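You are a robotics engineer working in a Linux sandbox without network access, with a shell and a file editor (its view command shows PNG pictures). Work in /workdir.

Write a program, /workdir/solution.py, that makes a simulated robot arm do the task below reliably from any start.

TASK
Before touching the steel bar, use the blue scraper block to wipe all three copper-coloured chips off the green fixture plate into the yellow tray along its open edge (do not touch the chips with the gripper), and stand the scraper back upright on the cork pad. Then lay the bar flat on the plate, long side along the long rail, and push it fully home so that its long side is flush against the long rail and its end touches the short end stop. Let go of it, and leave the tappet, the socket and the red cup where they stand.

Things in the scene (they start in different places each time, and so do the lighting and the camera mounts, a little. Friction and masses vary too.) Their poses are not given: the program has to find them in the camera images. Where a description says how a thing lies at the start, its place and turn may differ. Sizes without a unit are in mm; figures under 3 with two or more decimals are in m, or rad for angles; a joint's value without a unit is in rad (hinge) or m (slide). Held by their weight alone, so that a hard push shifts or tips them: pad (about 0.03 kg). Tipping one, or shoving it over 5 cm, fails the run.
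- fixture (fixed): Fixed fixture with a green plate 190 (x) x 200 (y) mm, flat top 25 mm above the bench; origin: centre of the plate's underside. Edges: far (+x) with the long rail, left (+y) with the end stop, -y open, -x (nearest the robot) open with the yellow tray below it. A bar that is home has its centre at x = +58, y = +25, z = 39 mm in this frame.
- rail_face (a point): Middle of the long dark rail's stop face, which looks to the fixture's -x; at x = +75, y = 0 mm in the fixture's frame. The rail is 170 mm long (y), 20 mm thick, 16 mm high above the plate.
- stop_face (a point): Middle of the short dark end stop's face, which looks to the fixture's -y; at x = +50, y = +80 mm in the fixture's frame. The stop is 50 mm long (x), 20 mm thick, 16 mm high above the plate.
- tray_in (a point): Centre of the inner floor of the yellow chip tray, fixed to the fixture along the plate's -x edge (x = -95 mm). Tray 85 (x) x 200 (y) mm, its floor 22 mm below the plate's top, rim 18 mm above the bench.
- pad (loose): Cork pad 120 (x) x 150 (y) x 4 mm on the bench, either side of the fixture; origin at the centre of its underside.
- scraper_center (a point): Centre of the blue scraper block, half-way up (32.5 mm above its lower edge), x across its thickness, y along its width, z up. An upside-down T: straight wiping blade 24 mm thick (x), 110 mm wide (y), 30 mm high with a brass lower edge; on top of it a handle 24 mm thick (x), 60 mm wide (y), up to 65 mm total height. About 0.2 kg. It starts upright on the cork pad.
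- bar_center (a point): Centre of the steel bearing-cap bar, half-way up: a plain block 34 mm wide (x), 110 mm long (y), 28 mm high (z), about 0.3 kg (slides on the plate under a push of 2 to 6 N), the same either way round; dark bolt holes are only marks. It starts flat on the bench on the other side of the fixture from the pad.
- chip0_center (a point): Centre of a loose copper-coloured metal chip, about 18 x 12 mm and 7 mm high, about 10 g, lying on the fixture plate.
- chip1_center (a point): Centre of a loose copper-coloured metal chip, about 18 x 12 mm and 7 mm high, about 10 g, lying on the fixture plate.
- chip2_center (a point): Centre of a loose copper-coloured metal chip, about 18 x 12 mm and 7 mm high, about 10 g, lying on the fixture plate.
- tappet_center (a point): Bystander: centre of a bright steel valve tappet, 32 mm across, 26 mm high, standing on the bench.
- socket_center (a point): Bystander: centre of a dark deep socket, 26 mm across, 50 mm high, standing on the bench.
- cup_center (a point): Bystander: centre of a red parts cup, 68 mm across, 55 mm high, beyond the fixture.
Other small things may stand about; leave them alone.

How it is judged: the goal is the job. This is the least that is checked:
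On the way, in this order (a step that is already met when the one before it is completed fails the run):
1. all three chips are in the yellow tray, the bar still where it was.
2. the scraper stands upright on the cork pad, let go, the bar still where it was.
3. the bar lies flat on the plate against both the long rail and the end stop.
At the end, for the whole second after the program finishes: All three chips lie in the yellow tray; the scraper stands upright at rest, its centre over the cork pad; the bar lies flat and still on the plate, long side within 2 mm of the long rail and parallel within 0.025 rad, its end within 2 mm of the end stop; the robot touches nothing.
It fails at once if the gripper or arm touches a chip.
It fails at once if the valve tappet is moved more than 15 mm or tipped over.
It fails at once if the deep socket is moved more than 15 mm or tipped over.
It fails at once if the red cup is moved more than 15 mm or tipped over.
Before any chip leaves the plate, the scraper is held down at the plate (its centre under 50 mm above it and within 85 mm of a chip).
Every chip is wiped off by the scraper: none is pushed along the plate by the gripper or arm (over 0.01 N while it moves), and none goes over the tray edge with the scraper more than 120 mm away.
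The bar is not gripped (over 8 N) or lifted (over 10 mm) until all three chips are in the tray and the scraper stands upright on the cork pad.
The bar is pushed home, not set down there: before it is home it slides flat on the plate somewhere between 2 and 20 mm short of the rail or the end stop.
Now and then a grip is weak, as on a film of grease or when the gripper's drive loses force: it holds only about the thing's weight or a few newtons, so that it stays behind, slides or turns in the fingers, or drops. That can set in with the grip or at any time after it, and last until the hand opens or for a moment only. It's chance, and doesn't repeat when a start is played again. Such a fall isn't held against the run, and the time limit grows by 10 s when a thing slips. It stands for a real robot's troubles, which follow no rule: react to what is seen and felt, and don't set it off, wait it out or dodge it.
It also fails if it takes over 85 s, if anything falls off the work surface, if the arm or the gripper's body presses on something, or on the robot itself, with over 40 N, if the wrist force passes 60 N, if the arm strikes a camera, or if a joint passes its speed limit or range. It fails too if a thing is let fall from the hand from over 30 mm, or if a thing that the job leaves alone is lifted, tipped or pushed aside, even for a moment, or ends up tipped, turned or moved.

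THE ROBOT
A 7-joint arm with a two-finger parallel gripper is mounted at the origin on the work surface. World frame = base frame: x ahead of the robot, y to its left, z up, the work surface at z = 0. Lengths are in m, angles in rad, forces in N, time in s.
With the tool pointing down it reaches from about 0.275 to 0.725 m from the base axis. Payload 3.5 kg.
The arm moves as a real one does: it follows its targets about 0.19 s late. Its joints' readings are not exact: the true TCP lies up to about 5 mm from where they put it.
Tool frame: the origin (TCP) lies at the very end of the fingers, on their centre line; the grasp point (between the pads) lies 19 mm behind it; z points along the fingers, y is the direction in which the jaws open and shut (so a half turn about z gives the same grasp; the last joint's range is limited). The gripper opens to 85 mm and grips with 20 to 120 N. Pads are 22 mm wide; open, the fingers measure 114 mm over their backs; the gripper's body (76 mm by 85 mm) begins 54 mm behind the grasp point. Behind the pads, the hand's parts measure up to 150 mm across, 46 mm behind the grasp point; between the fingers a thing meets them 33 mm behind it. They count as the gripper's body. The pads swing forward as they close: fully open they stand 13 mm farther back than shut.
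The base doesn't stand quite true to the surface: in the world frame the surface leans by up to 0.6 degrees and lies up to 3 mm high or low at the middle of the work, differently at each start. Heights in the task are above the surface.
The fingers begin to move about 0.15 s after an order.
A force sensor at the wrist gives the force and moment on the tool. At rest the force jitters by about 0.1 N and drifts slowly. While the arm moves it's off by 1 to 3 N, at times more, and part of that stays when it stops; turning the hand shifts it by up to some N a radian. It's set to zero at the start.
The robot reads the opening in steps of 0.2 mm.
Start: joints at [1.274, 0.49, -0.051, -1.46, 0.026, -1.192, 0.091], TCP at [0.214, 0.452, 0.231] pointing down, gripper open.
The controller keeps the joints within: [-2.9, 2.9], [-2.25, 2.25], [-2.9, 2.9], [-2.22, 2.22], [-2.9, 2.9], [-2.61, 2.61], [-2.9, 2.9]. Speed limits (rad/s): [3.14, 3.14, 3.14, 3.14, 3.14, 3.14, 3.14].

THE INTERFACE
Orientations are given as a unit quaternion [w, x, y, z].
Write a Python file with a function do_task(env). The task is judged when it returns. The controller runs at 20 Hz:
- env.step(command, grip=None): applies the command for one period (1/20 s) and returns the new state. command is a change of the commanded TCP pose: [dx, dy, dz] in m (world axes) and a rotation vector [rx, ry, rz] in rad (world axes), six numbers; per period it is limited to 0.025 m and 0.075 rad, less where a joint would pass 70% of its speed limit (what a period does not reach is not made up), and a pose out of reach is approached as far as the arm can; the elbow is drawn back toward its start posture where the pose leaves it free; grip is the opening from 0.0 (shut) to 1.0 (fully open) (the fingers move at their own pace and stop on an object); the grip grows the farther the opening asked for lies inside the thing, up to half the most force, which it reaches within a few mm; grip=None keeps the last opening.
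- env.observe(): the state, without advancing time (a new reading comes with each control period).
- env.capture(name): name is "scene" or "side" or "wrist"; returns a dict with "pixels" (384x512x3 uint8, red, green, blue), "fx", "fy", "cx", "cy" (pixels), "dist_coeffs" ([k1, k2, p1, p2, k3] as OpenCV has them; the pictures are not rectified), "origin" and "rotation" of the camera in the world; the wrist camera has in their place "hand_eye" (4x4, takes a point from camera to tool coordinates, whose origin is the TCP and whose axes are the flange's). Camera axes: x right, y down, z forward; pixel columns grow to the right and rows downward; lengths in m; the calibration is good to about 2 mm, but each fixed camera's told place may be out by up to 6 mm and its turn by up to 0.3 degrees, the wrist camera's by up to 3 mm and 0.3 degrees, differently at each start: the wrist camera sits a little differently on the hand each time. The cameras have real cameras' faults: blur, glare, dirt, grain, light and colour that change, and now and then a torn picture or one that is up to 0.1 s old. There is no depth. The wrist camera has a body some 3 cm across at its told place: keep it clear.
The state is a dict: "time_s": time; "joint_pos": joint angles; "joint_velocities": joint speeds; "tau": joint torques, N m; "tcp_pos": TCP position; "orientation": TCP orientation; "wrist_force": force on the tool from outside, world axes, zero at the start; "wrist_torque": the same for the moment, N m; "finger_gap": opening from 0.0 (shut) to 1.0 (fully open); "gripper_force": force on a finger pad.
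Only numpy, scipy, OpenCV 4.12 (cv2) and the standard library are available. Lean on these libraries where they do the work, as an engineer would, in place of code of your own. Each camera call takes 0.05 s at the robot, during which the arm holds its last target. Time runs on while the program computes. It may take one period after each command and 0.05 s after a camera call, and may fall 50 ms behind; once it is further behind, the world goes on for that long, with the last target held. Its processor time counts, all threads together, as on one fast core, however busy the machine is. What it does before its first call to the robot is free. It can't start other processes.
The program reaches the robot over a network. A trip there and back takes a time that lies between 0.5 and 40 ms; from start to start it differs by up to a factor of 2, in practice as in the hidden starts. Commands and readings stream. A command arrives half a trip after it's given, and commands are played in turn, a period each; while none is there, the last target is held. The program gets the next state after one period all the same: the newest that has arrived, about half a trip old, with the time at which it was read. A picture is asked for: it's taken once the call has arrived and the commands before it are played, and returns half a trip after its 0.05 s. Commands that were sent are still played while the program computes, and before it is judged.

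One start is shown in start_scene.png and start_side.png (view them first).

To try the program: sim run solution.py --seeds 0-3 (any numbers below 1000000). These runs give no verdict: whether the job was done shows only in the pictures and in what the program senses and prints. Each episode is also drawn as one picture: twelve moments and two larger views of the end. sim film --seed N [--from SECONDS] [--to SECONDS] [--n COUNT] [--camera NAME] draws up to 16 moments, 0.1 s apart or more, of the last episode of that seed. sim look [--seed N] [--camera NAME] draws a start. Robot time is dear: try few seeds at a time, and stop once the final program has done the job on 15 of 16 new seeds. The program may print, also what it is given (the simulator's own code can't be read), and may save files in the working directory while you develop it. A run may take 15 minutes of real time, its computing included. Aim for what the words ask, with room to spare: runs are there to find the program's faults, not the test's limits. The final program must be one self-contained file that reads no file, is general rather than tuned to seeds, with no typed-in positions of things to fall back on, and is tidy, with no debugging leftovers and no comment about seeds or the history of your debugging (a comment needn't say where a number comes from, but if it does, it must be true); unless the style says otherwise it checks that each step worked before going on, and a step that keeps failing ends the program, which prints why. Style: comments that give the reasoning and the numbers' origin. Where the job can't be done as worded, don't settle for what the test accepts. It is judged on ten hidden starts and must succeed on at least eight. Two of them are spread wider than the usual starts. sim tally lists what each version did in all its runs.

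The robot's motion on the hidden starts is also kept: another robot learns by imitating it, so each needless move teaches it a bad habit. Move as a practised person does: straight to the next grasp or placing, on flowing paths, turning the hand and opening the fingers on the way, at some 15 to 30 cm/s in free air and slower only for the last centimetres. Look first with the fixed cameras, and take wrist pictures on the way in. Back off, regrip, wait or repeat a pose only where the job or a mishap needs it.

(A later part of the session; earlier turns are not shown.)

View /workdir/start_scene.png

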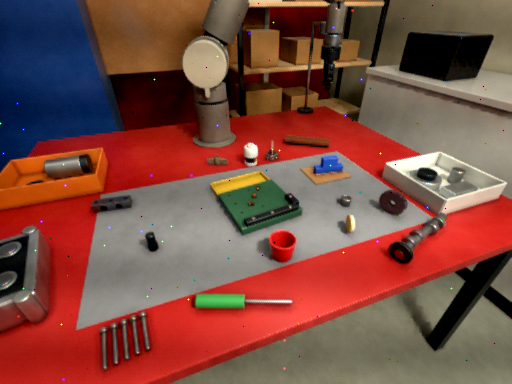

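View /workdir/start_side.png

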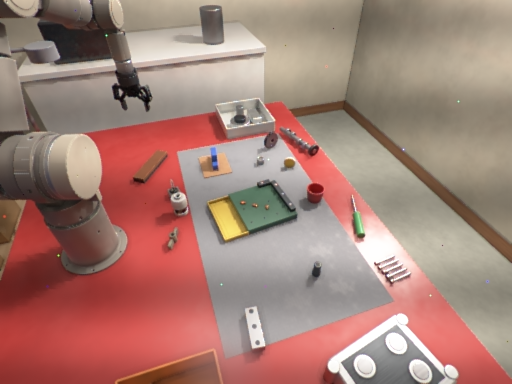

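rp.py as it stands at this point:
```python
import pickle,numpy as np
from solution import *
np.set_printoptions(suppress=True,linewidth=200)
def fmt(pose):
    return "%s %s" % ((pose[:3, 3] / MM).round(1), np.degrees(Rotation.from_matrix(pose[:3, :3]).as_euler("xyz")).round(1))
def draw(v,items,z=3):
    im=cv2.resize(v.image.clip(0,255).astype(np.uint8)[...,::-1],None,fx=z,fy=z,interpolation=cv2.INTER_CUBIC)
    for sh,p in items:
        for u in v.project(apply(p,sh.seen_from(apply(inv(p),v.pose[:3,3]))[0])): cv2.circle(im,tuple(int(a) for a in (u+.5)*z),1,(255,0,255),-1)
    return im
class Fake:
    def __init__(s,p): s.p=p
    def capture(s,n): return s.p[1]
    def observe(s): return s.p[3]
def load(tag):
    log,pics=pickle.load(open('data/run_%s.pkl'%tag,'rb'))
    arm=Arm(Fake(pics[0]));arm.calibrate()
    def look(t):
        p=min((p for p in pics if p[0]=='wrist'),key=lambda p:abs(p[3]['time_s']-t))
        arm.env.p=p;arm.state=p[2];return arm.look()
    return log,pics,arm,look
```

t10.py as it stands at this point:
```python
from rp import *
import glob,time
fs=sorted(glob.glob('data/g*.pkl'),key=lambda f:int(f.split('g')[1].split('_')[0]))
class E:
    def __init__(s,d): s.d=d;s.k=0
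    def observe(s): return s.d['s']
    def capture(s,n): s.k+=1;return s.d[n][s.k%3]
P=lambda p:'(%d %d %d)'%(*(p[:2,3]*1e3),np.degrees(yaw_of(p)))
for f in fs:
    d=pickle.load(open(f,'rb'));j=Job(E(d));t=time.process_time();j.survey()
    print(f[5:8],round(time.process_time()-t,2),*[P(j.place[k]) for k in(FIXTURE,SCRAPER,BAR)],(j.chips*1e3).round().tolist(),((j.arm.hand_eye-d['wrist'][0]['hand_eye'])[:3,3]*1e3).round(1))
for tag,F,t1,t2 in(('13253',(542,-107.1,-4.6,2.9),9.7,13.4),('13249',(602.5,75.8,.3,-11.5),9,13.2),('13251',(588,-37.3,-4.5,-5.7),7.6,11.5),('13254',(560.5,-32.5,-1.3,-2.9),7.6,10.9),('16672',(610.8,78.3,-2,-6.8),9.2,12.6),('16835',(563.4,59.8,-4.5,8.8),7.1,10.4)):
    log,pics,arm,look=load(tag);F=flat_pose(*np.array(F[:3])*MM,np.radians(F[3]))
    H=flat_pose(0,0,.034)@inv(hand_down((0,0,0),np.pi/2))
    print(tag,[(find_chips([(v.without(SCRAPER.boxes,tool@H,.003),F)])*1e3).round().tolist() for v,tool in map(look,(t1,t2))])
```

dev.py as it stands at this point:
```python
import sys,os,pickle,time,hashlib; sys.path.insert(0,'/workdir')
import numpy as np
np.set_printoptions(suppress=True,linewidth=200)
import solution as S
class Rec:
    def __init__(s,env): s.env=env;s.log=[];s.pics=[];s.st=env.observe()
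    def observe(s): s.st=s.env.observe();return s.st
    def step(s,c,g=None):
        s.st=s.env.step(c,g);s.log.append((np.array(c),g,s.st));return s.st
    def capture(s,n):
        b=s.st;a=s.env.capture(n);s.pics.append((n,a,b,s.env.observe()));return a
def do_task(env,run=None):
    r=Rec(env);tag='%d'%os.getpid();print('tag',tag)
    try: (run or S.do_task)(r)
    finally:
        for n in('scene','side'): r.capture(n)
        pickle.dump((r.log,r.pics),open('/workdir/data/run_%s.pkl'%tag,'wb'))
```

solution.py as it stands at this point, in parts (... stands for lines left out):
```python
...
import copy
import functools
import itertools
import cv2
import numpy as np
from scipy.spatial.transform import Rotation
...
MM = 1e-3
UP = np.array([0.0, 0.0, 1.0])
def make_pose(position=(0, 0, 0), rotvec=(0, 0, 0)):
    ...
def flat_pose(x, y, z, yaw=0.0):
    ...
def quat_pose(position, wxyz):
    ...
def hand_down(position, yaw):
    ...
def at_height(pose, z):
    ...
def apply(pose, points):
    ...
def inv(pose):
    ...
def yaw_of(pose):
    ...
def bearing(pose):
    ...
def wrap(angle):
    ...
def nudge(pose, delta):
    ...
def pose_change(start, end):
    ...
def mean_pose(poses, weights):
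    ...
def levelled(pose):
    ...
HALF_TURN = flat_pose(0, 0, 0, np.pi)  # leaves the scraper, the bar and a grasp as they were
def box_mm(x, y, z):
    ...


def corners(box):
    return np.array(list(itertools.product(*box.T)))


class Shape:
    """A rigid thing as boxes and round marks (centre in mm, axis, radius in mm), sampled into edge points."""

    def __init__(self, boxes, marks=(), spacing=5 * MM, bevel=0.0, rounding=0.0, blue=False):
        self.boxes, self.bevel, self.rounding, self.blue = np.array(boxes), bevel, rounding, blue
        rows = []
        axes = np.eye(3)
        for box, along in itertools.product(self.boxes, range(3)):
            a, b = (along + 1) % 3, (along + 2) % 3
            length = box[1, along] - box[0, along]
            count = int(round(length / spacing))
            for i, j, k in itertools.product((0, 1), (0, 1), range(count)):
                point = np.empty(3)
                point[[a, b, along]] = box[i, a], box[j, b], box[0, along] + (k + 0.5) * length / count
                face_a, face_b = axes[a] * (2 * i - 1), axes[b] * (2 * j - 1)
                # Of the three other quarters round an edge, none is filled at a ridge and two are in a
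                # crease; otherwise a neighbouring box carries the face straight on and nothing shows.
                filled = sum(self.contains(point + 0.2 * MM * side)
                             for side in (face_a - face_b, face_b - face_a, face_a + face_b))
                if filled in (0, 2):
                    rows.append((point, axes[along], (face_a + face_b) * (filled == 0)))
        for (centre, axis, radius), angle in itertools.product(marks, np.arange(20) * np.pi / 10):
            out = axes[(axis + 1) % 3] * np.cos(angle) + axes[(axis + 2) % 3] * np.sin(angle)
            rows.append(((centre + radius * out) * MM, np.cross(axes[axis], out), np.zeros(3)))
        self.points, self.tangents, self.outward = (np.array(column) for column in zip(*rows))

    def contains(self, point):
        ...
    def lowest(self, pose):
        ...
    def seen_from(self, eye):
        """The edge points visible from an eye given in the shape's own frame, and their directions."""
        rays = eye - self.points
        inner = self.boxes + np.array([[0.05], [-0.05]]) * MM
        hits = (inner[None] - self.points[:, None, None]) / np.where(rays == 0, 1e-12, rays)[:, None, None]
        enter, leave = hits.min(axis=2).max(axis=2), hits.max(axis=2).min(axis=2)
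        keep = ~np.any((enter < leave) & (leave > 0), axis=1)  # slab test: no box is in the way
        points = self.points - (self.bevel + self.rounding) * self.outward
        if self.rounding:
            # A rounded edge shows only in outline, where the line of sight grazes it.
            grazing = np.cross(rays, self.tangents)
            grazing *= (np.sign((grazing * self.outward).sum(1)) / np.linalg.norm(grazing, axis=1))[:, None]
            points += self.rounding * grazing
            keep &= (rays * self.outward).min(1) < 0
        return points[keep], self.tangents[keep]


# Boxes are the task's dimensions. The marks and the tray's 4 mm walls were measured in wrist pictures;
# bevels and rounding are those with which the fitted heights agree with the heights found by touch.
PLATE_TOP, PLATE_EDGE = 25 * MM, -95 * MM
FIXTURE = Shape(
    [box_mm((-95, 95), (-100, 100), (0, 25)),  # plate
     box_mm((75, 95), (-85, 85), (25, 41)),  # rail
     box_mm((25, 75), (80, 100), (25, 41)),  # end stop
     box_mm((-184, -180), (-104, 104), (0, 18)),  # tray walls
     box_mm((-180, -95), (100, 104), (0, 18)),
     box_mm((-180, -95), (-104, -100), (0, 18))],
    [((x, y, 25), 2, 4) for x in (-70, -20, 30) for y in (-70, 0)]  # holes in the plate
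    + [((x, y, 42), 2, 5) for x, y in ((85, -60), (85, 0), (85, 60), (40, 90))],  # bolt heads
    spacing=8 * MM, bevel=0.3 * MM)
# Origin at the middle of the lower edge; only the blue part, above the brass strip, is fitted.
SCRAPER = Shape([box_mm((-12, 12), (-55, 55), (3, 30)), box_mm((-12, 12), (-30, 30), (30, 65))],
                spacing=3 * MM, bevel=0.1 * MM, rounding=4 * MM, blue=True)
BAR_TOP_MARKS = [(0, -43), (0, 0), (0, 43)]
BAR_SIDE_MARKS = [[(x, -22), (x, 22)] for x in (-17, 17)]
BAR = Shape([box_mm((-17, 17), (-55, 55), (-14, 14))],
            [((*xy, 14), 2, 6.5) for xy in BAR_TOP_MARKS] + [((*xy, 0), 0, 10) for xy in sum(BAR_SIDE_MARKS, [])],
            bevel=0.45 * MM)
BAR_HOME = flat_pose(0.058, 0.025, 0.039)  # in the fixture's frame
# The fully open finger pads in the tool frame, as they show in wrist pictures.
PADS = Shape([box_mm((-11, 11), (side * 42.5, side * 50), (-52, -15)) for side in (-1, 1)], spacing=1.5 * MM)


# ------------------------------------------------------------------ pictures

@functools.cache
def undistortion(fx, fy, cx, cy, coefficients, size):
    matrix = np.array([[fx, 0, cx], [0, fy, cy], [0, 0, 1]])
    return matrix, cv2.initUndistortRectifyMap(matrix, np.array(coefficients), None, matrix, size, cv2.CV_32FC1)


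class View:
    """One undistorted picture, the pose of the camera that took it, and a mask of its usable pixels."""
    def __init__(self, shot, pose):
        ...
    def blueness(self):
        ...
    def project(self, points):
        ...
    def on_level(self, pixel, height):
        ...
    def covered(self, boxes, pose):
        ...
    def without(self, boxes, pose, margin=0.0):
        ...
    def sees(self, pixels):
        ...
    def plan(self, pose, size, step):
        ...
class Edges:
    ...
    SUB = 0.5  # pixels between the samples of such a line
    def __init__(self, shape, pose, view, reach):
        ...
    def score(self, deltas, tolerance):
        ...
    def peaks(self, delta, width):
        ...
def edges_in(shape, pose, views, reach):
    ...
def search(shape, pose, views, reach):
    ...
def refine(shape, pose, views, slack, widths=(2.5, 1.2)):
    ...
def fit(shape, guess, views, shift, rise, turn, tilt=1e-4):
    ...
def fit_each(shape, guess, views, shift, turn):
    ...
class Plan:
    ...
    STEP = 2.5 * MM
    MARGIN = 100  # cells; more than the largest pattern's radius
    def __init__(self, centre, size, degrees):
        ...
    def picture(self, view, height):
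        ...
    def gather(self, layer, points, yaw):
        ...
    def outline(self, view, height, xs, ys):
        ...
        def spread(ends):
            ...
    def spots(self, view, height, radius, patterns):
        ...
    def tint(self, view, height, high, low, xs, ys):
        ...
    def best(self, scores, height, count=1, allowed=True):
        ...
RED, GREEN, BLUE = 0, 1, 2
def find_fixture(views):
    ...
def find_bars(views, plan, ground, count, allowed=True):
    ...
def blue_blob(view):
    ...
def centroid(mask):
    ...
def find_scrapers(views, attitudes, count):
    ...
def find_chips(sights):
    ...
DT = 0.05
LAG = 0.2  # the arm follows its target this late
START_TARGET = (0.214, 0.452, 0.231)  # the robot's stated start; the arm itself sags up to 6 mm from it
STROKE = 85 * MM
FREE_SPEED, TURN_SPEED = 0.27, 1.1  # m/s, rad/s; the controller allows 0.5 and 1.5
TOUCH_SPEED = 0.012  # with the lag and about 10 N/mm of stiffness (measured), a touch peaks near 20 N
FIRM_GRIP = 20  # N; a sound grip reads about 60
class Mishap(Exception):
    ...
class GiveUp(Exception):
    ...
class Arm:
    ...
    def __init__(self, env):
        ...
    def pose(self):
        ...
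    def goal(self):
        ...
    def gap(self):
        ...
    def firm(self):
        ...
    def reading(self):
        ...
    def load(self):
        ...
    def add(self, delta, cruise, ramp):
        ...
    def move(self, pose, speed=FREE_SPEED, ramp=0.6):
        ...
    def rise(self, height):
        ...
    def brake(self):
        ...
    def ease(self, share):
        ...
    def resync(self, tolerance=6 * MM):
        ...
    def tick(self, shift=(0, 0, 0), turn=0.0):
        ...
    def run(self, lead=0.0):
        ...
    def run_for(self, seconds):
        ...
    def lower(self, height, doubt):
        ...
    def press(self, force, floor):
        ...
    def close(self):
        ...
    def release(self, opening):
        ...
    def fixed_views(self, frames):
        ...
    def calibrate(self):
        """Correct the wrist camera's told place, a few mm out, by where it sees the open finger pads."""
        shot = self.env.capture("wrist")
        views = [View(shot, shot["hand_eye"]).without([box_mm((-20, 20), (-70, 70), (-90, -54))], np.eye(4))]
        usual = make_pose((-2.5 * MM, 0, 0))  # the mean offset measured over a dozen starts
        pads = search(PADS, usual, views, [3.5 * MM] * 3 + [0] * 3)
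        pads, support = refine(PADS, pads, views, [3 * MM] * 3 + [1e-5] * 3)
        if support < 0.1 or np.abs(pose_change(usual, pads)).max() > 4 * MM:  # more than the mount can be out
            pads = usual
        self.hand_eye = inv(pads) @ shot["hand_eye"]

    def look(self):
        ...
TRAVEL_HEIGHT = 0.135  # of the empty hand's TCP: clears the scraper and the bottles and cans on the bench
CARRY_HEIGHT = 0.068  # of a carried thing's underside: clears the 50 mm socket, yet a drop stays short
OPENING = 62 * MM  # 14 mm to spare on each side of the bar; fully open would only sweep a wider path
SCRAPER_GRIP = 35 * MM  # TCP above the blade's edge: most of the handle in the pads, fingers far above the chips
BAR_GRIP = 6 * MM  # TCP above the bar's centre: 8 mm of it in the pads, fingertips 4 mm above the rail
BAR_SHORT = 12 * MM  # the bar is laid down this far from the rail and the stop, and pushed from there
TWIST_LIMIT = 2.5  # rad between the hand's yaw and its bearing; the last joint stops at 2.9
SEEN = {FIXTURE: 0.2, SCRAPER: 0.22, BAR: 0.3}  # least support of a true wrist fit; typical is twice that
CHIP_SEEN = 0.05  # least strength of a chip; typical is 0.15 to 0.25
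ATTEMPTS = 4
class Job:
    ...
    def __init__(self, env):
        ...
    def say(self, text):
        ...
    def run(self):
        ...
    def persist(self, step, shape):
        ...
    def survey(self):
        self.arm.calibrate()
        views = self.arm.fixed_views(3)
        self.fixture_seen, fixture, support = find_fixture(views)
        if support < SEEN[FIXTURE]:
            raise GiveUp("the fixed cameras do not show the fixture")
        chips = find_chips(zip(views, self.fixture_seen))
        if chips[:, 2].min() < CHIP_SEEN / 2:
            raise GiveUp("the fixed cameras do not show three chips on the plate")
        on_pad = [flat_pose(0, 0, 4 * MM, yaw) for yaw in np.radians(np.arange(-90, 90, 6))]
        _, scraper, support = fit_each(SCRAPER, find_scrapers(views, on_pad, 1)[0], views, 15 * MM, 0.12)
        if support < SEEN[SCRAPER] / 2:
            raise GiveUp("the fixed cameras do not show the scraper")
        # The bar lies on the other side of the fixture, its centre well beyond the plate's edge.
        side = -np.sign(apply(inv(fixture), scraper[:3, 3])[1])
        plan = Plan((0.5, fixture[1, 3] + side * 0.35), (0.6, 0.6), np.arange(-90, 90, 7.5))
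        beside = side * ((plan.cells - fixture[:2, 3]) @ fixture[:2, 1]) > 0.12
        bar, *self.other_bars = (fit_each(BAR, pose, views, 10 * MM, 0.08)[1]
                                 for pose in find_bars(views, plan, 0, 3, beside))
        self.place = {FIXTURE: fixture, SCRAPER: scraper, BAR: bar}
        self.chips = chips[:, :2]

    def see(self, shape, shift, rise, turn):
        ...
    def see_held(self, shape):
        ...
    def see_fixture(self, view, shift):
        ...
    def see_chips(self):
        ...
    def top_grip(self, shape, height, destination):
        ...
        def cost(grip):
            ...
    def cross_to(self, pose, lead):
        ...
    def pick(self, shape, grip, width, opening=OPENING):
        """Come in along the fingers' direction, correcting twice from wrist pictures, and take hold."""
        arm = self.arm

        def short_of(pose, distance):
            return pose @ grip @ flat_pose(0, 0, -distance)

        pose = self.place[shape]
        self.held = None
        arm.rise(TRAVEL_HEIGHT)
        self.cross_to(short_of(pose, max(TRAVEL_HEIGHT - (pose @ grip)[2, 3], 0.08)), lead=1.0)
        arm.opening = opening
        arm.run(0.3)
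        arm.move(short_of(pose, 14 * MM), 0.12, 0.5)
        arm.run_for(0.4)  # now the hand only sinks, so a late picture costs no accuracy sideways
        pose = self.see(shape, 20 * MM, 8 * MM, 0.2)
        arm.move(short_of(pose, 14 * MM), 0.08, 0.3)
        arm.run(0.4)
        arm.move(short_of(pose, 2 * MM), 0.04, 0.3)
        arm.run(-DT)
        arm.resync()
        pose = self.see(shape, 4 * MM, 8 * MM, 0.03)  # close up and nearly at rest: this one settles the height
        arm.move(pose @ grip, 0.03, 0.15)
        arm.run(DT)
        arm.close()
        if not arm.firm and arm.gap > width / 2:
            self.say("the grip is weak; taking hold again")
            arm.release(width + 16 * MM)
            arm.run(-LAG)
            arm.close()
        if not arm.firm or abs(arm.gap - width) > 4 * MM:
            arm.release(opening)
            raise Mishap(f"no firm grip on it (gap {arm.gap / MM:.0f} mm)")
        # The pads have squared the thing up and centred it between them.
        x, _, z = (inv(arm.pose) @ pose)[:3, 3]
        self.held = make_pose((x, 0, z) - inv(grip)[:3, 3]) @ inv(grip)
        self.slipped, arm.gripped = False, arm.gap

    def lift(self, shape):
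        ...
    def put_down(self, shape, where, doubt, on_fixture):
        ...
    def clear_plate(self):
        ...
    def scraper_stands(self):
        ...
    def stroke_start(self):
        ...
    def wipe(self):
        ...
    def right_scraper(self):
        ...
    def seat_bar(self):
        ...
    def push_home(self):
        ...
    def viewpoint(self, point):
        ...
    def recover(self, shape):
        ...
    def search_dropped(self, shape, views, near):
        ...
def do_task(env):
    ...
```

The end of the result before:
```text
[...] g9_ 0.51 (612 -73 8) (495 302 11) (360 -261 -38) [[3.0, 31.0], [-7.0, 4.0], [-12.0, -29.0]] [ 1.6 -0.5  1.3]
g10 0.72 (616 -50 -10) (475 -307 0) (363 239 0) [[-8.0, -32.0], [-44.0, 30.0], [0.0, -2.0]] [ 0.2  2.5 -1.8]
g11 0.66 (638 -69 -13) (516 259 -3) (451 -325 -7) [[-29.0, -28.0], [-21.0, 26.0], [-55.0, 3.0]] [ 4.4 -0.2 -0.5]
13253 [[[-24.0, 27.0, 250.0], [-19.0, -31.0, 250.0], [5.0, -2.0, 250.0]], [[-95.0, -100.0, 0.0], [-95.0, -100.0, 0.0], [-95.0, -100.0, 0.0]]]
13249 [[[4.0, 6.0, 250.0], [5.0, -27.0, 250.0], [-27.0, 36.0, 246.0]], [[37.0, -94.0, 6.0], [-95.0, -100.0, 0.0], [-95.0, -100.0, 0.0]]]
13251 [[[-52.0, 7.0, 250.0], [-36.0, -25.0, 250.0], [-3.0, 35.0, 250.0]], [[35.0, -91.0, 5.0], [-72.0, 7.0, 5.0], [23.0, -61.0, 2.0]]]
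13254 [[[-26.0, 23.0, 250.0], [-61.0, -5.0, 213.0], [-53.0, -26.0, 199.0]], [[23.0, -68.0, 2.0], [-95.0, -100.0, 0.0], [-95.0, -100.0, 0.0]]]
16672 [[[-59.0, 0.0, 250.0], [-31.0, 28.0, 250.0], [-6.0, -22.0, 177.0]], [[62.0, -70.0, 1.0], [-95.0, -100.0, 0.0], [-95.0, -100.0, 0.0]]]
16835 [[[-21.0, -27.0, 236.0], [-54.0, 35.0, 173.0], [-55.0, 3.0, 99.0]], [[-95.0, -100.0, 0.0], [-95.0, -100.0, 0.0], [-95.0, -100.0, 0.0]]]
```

```bash
cd /workdir; cat > t11.py <<'E'
from rp import *
import glob
fs=sorted(glob.glob('data/g*.pkl'),key=lambda f:int(f.split('g')[1].split('_')[0]))
P=Shape(PADS.boxes,spacing=.5*MM)
x,y,z=(P.points/MM).round(1).T
tip=(z==-15)&(x==11); 
k=tip|(((z==-15)&(abs(y)==42.5))&(np.arange(len(x))%2==0))|((((x==-11)&(abs(y)==42.5))|((x==11)&(abs(y)==50)))&(z>-50)&(np.arange(len(x))%4==0))
P.points,P.tangents,P.outward=P.points[k],P.tangents[k],P.outward[k];print(k.sum(),tip.sum())
o=[]
for f in fs:
  r=[]
  for shot in pickle.load(open(f,'rb'))['wrist'][:2]:
    views = [View(shot, shot["hand_eye"])]
    pads = search(P, make_pose((-2.2*MM,0,0)), views, [3.5 * MM] * 3 + [0] * 3)
    pads, support = refine(P, pads, views, [3 * MM] * 3 + [1e-5] * 3);r+=[(pads[:3,3]*1e3).round(1),round(support,2)]
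  print(f[5:8],*r);im=draw(views[0],[(P,pads)],3)[700:1050];o.append(np.hstack([im[:,380:580],im[:,1040:1260]]))
cv2.imwrite('pics/b.png',np.vstack([np.hstack(o[i:i+4]) for i in range(0,12,4)]))
E
python3 t11.py
```

View /workdir/pics/b.png

```text
144 30
g0_ [-3.1  0.4 -2.5] 0.39 [-3.1  0.3 -2.5] 0.39
g1_ [-4.  -0.2 -0.4] 0.42 [-4.  -0.2 -0.5] 0.43
g2_ [-3.  -2.6 -0.8] 0.38 [-3.  -2.6 -0.8] 0.38
g3_ [-1.6 -0.5 -2.1] 0.38 [-1.6 -0.5 -2.1] 0.38
g4_ [-1.2 -0.6  1. ] 0.43 [-1.2 -0.6  1. ] 0.43
g5_ [0.1 0.1 0.8] 0.3 [0.2 0.1 0.8] 0.32
g6_ [-2.   0.2 -2.6] 0.45 [-2.   0.3 -2.5] 0.46
g7_ [-1.7 -1.5 -1.4] 0.44 [-1.8 -1.5 -1.4] 0.44
g8_ [-2.3 -1.7 -1. ] 0.35 [-2.3 -1.7 -1. ] 0.35
g9_ [-1.7  0.6 -1.4] 0.38 [-1.7  0.6 -1.5] 0.37
g10 [-3.5 -2.5  0.6] 0.51 [-3.5 -2.5  0.8] 0.51
g11 [-4.2  0.2  0.1] 0.47 [-4.2  0.2  0. ] 0.47
```

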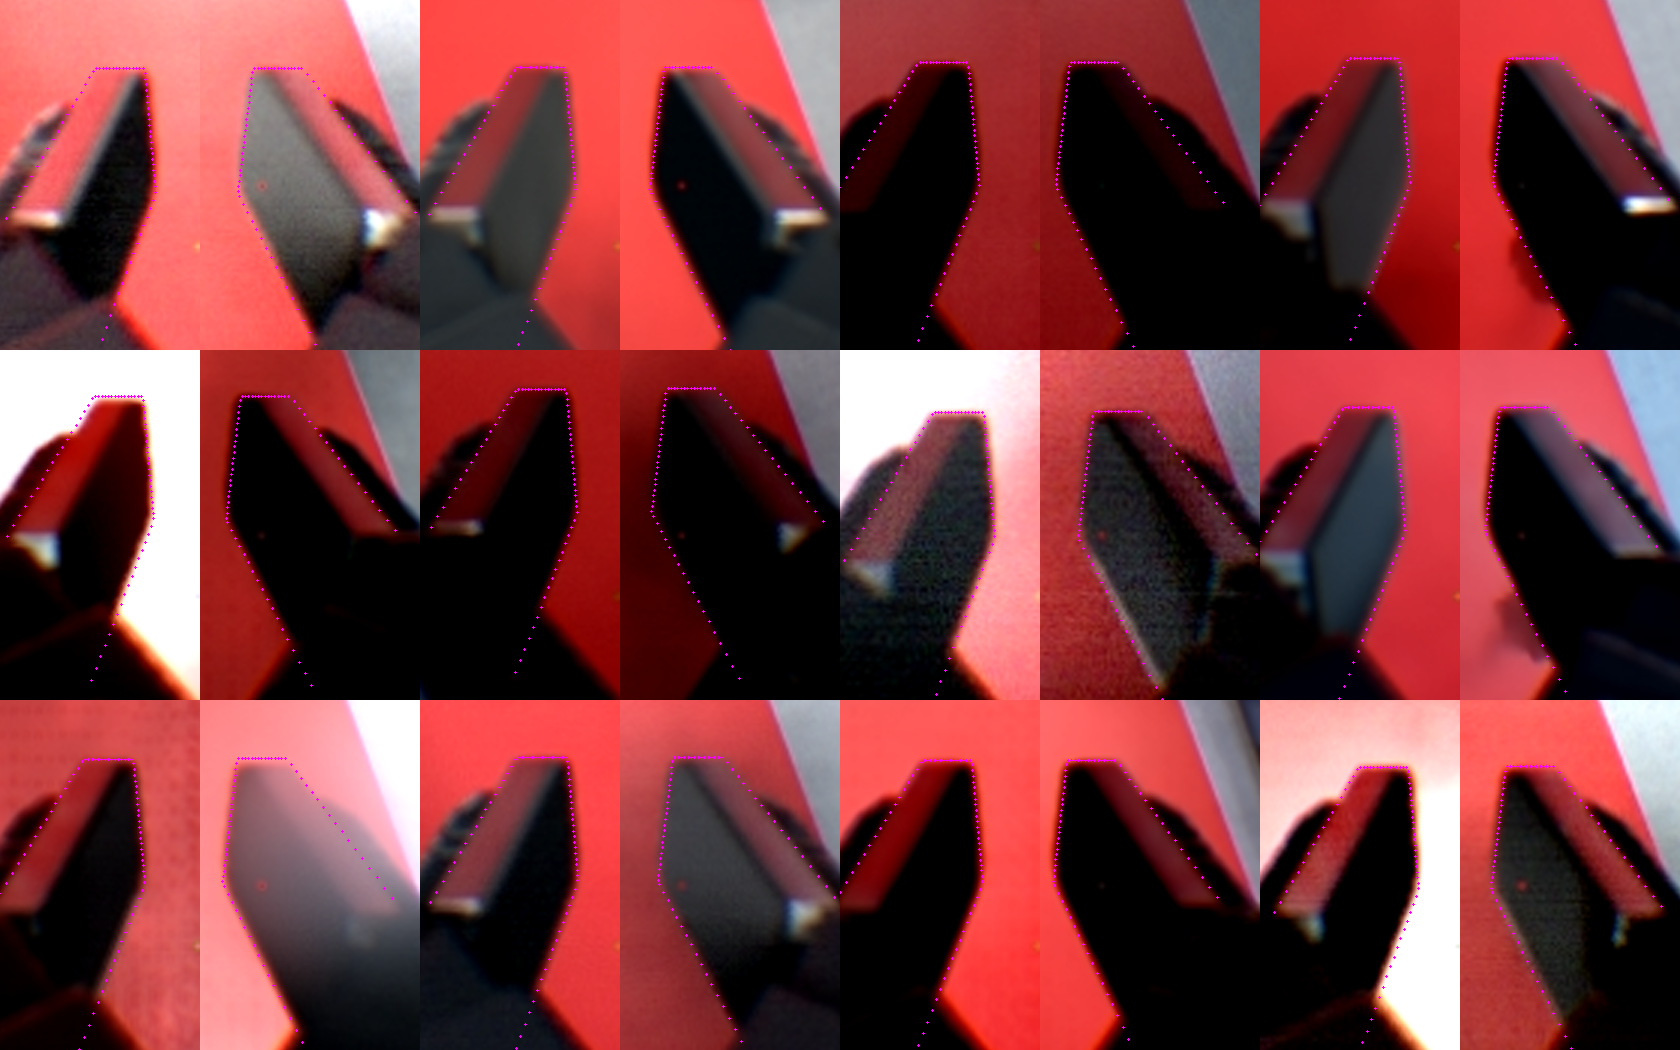

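```bash
cd /workdir; python3 - <<'E'
s=open('solution.py').read()
s=s.replace('''    """A rigid thing as boxes and round marks (centre in mm, axis, radius in mm), sampled into edge points."""

    def __init__(self, boxes, marks=(), spacing=5 * MM, bevel=0.0, rounding=0.0, blue=False):
        self.boxes, self.bevel, self.rounding, self.blue = np.array(boxes), bevel, rounding, blue
''','''    """A rigid thing, sampled into edge points.

    It is made of boxes, round marks (centre, axis, radius; mm) and bare lines (two ends; mm).
    `bevel` and `rounding` say how the boxes' edges are broken; a `blue` thing is fitted by its colour alone.
    """

    def __init__(self, boxes=(), marks=(), lines=(), spacing=5 * MM, bevel=0.0, rounding=0.0, blue=False):
        self.boxes, self.bevel, self.rounding, self.blue = np.reshape(boxes, (-1, 2, 3)), bevel, rounding, blue
''')
s=s.replace('''        self.points, self.tangents, self.outward =''','''        for (start, end), share in itertools.product(np.array(lines) * MM, np.linspace(0.04, 0.96, 18)):
            rows.append((start + share * (end - start), (end - start) / np.linalg.norm(end - start), np.zeros(3)))
        self.points, self.tangents, self.outward =''')
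a=s.index("# The fully open finger pads");b=s.index("\n\n\n# ------------------------------------------------------------------ pictures")
s=s[:a]+'''# The outline of the fully open finger pads in the tool frame, as it shows in wrist pictures.
PADS = Shape(lines=[line for side in (-1, 1) for line in itertools.pairwise(
    (x, side * y, z) for x, y, z in ((11, 50, -50), (11, 50, -15), (11, 42.5, -15), (-11, 42.5, -15), (-11, 42.5, -48)))])'''+s[b:]
s=s.replace('''        views = [View(shot, shot["hand_eye"]).without([box_mm((-20, 20), (-70, 70), (-90, -54))], np.eye(4))]
        usual = make_pose((-2.5 * MM, 0, 0))''','''        views = [View(shot, shot["hand_eye"])]
        usual = make_pose(np.array([-2.4, -0.7, -0.8]) * MM)''')
s=s.replace('''BAR_TOP_MARKS = [''','''SCRAPER_AFAR = Shape(SCRAPER.boxes)  # in the fixed cameras it is a few pixels thick and its inner edges are needed too
BAR_TOP_MARKS = [''').replace("fit_each(SCRAPER, find_scrapers(views, on_pad, 1)[0], views, 15 * MM, 0.12)","fit_each(SCRAPER_AFAR, find_scrapers(views, on_pad, 1)[0], views, 20 * MM, 0.2)")
s=s.replace("self.see(shape, 20 * MM, 8 * MM, 0.2)","self.see(shape, 20 * MM, 8 * MM, 0.25)")
open('solution.py','w').write(s)
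E
OPENBLAS_NUM_THREADS=1 python3 t10.py | head -12
cat > dev.py <<'E'
import sys,os,pickle,glob; sys.path.insert(0,'/workdir')
import numpy as np
np.set_printoptions(suppress=True,linewidth=200)
import solution as S
from scipy.spatial.transform import Rotation
def fmt(p): return "%s %s"%((p[:3,3]*1e3).round(1),np.degrees(Rotation.from_matrix(p[:3,:3]).as_euler("xyz")).round(1))
NAME={S.FIXTURE:'F',S.SCRAPER:'S',S.BAR:'B',S.PADS:'P',S.SCRAPER_AFAR:'A'}
class Rec:
    def __init__(s,env,fault): s.env=env;s.log=[];s.pics=[];s.st=env.observe();s.fault=fault;s.path=0;s.left=0;s.fits=[]
    def observe(s): s.st=s.env.observe();return s.st
    def step(s,c,g=None):
        gap=s.st['finger_gap']*85
        if s.fault:
            what,dist,n=s.fault
            if s.st['gripper_force']>20 and (gap<28)==(what=='S'):
                s.path+=np.linalg.norm(c[:3])*1e3
                if s.path>=dist: s.fault=None;s.left=n;s.g=(27 if what=='S' else 37)/85;print('  INJECT',what,s.st['time_s'],s.st['tcp_pos'].round(3))
        if s.left and g==0: s.left-=1;g=s.g
        s.st=s.env.step(c,g);s.log.append((np.array(c),g,s.st));return s.st
    def capture(s,n):
        b=s.st;a=s.env.capture(n);s.pics.append((n,a,b,s.env.observe()));return a
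def do_task(env):
    fault=None
    for f in sorted(glob.glob('/workdir/faults/*.txt')):
        try: os.rename(f,f+'.used')
        except OSError: continue
        fault=eval(open(f+'.used').read());break
    r=Rec(env,fault);tag='%d'%os.getpid();print('tag',tag,fault)
    ref=S.refine
    def refine(shape,pose,views,*a):
        p,u=ref(shape,pose,views,*a);r.fits.append((r.st['time_s'],NAME[shape],p,u));return p,u
    S.refine=refine
    sd=S.Job.search_dropped
    def search_dropped(j,*a):
        k=len(r.fits);p,u=sd(j,*a);del r.fits[k:];print('  dropped at',fmt(p),round(u,2));return p,u
    S.Job.search_dropped=search_dropped
    lo=S.Arm.lower
    def lower(a,h,d):
        t=lo(a,h,d);print('  touch',t,round((a.pose[2,3]-h)*1e3,1),end=';');return t
    S.Arm.lower=lower
    try: S.do_task(r)
    finally:
        print('  sup',' '.join('%s%.2f'%(n,u) for t,n,p,u in r.fits))
        for n in('scene','side'): r.capture(n)
        pickle.dump((r.log,r.pics),open('/workdir/data/run_%s.pkl'%tag,'wb'));pickle.dump(r.fits,open('/workdir/data/fits_%s.pkl'%tag,'wb'))
E
mkdir -p faults; sim run dev.py --seeds 0,9,10,11
```

```text
g0_ 0.67 (604 83 -13) (473 -187 15) (591 330 -35) [[-60.0, 5.0], [-25.0, -34.0], [-40.0, 37.0]] [ 3.1 -0.4  2.8]
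g1_ 0.49 (570 -83 -11) (465 -374 2) (356 376 -10) [[-15.0, -32.0], [-29.0, 3.0], [8.0, 28.0]] [4.  0.2 0.7]
g2_ 0.7 (638 -47 12) (537 -427 -13) (499 373 -6) [[-9.0, 31.0], [-37.0, -34.0], [-45.0, -1.0]] [2.9 2.6 0.9]
g3_ 0.81 (549 -110 2) (481 -412 -16) (395 386 3) [[-17.0, -29.0], [-22.0, 27.0], [5.0, -3.0]] [1.5 0.5 2.3]
g4_ 0.73 (599 79 -12) (489 -226 4) (441 304 13) [[-29.0, 31.0], [6.0, -37.0], [6.0, 2.0]] [ 1.1  0.6 -0.6]
g5_ 0.57 (592 -36 -5) (447 252 -17) (538 -391 -5) [[0.0, 25.0], [-30.0, -28.0], [-49.0, 3.0]] [-0.2 -0.  -0.7]
g6_ 0.67 (563 -30 -3) (486 311 -19) (566 -300 32) [[-23.0, 25.0], [-53.0, -25.0], [-61.0, 1.0]] [ 1.9 -0.3  2.6]
g7_ 0.7 (609 81 -7) (506 -273 19) (483 291 -5) [[-5.0, -28.0], [-55.0, 4.0], [-32.0, 28.0]] [1.7 1.5 1.5]
g8_ 0.55 (571 52 8) (489 325 -9) (377 -288 -29) [[-57.0, -2.0], [-20.0, -29.0], [-56.0, 29.0]] [2.3 1.7 1.3]
g9_ 0.79 (612 -73 8) (495 290 2) (360 -261 -38) [[3.0, 31.0], [-7.0, 4.0], [-12.0, -29.0]] [ 1.7 -0.5  1.7]
g10 0.81 (616 -50 -10) (479 -308 0) (363 239 0) [[-8.0, -32.0], [-44.0, 30.0], [0.0, -2.0]] [ 3.5  2.5 -0.7]
g11 0.56 (638 -69 -13) (518 256 -5) (451 -325 -7) [[-29.0, -28.0], [-21.0, 26.0], [-55.0, 3.0]] [ 4.2 -0.1  0.2]
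seed 0: ran (32.27 s, 1.38 s of it while the program computed)
  peaks (forces smoothed over 0.04 s; joint_speed as a share of its limit): {'wrist_N': 22.73, 'joint_speed': 0.33}
  printed:
    tag 22386 None
      touch True 1.0; 11.4 s  the plate is clear
      touch True -0.0; 15.2 s  the scraper stands on its pad
     18.1 s  seat_bar: it is not where it was expected
      dropped at [585.8 335.   15.7] [  1.   -5.2 -35.6] 0.49
      touch True 2.4; 30.8 s  the bar is home: -0.6 mm from the rail, 0.3 mm from the stop, -0.003 rad askew
      sup P0.39 F0.42 F0.40 A0.49 A0.45 B0.36 B0.34 B0.29 B0.28 B0.36 B0.25 S0.36 S0.39 S0.31 S0.27 F0.29 S0.29 S0.29 S0.36 B0.19 B0.22 B0.45 B0.50 B0.49 B0.44 F0.39 F0.42 B0.40
seed 9: ran (35.23 s, 1.56 s of it while the program computed)
  peaks (forces smoothed over 0.04 s; joint_speed as a share of its limit): {'wrist_N': 18.68, 'joint_speed': 0.28}
  printed:
    tag 22388 None
      5.6 s  clear_plate: it slipped out of the fingers
      dropped at [498.7 292.3  -2.2] [-0.7 -0.2  7.5] 0.44
      touch True -1.8; 18.3 s  the plate is clear
      touch True 0.0; 22.4 s  the scraper stands on its pad
      touch True -0.8; 33.8 s  the bar is home: -0.6 mm from the rail, -0.2 mm from the stop, -0.001 rad askew
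      sup P0.39 F0.44 F0.41 A0.43 A0.51 B0.47 B0.46 B0.32 B0.20 B0.28 B0.18 S0.49 S0.50 S0.47 S0.49 S0.48 S0.52 S0.47 S0.46 S0.37 F0.46 S0.38 S0.46 S0.53 B0.68 B0.55 B0.52 B0.53 F0.44 F0.46 B0.67
seed 10: ran (29.63 s, 0.72 s of it while the program computed)
  peaks (forces smoothed over 0.04 s; joint_speed as a share of its limit): {'wrist_N': 21.88, 'joint_speed': 0.31}
  printed:
    tag 22392 None
      touch True -4.7; 12.7 s  the plate is clear
      touch True -0.3; 16.6 s  the scraper stands on its pad
      touch True -0.6; 28.2 s  the bar is home: -0.9 mm from the rail, -0.1 mm from the stop, -0.004 rad askew
      sup P0.53 F0.42 F0.33 A0.47 A0.33 B0.47 B0.16 B0.38 B0.14 B0.34 B0.15 S0.57 S0.51 S0.44 S0.44 F0.40 S0.47 S0.45 S0.49 B0.68 B0.59 B0.58 B0.59 F0.42 F0.46 B0.69
seed 11: ran (27.32 s, 0.8 s of it while the program computed)
  peaks (forces smoothed over 0.04 s; joint_speed as a share of its limit): {'wrist_N': 15.07, 'joint_speed': 0.24}
  printed:
    tag 22395 None
      touch True 1.2; 10.7 s  the plate is clear
      touch True 0.0; 14.6 s  the scraper stands on its pad
      touch True 1.7; 25.9 s  the bar is home: 0.3 mm from the rail, -0.3 mm from the stop, -0.002 rad askew
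      sup P0.47 F0.39 F0.41 A0.42 A0.49 B0.33 B0.47 B0.34 B0.34 B0.16 B0.15 S0.52 S0.50 S0.45 S0.40 F0.39 S0.38 S0.46 S0.48 B0.68 B0.57 B0.55 B0.56 F0.36 F0.41 B0.67
seed 0 drawn, picture: /workdir/pics/film_27_0.png
seed 9 drawn, picture: /workdir/pics/film_27_9.png
seed 10 drawn, picture: /workdir/pics/film_27_10.png
seed 11 drawn, picture: /workdir/pics/film_27_11.png
4 run
```

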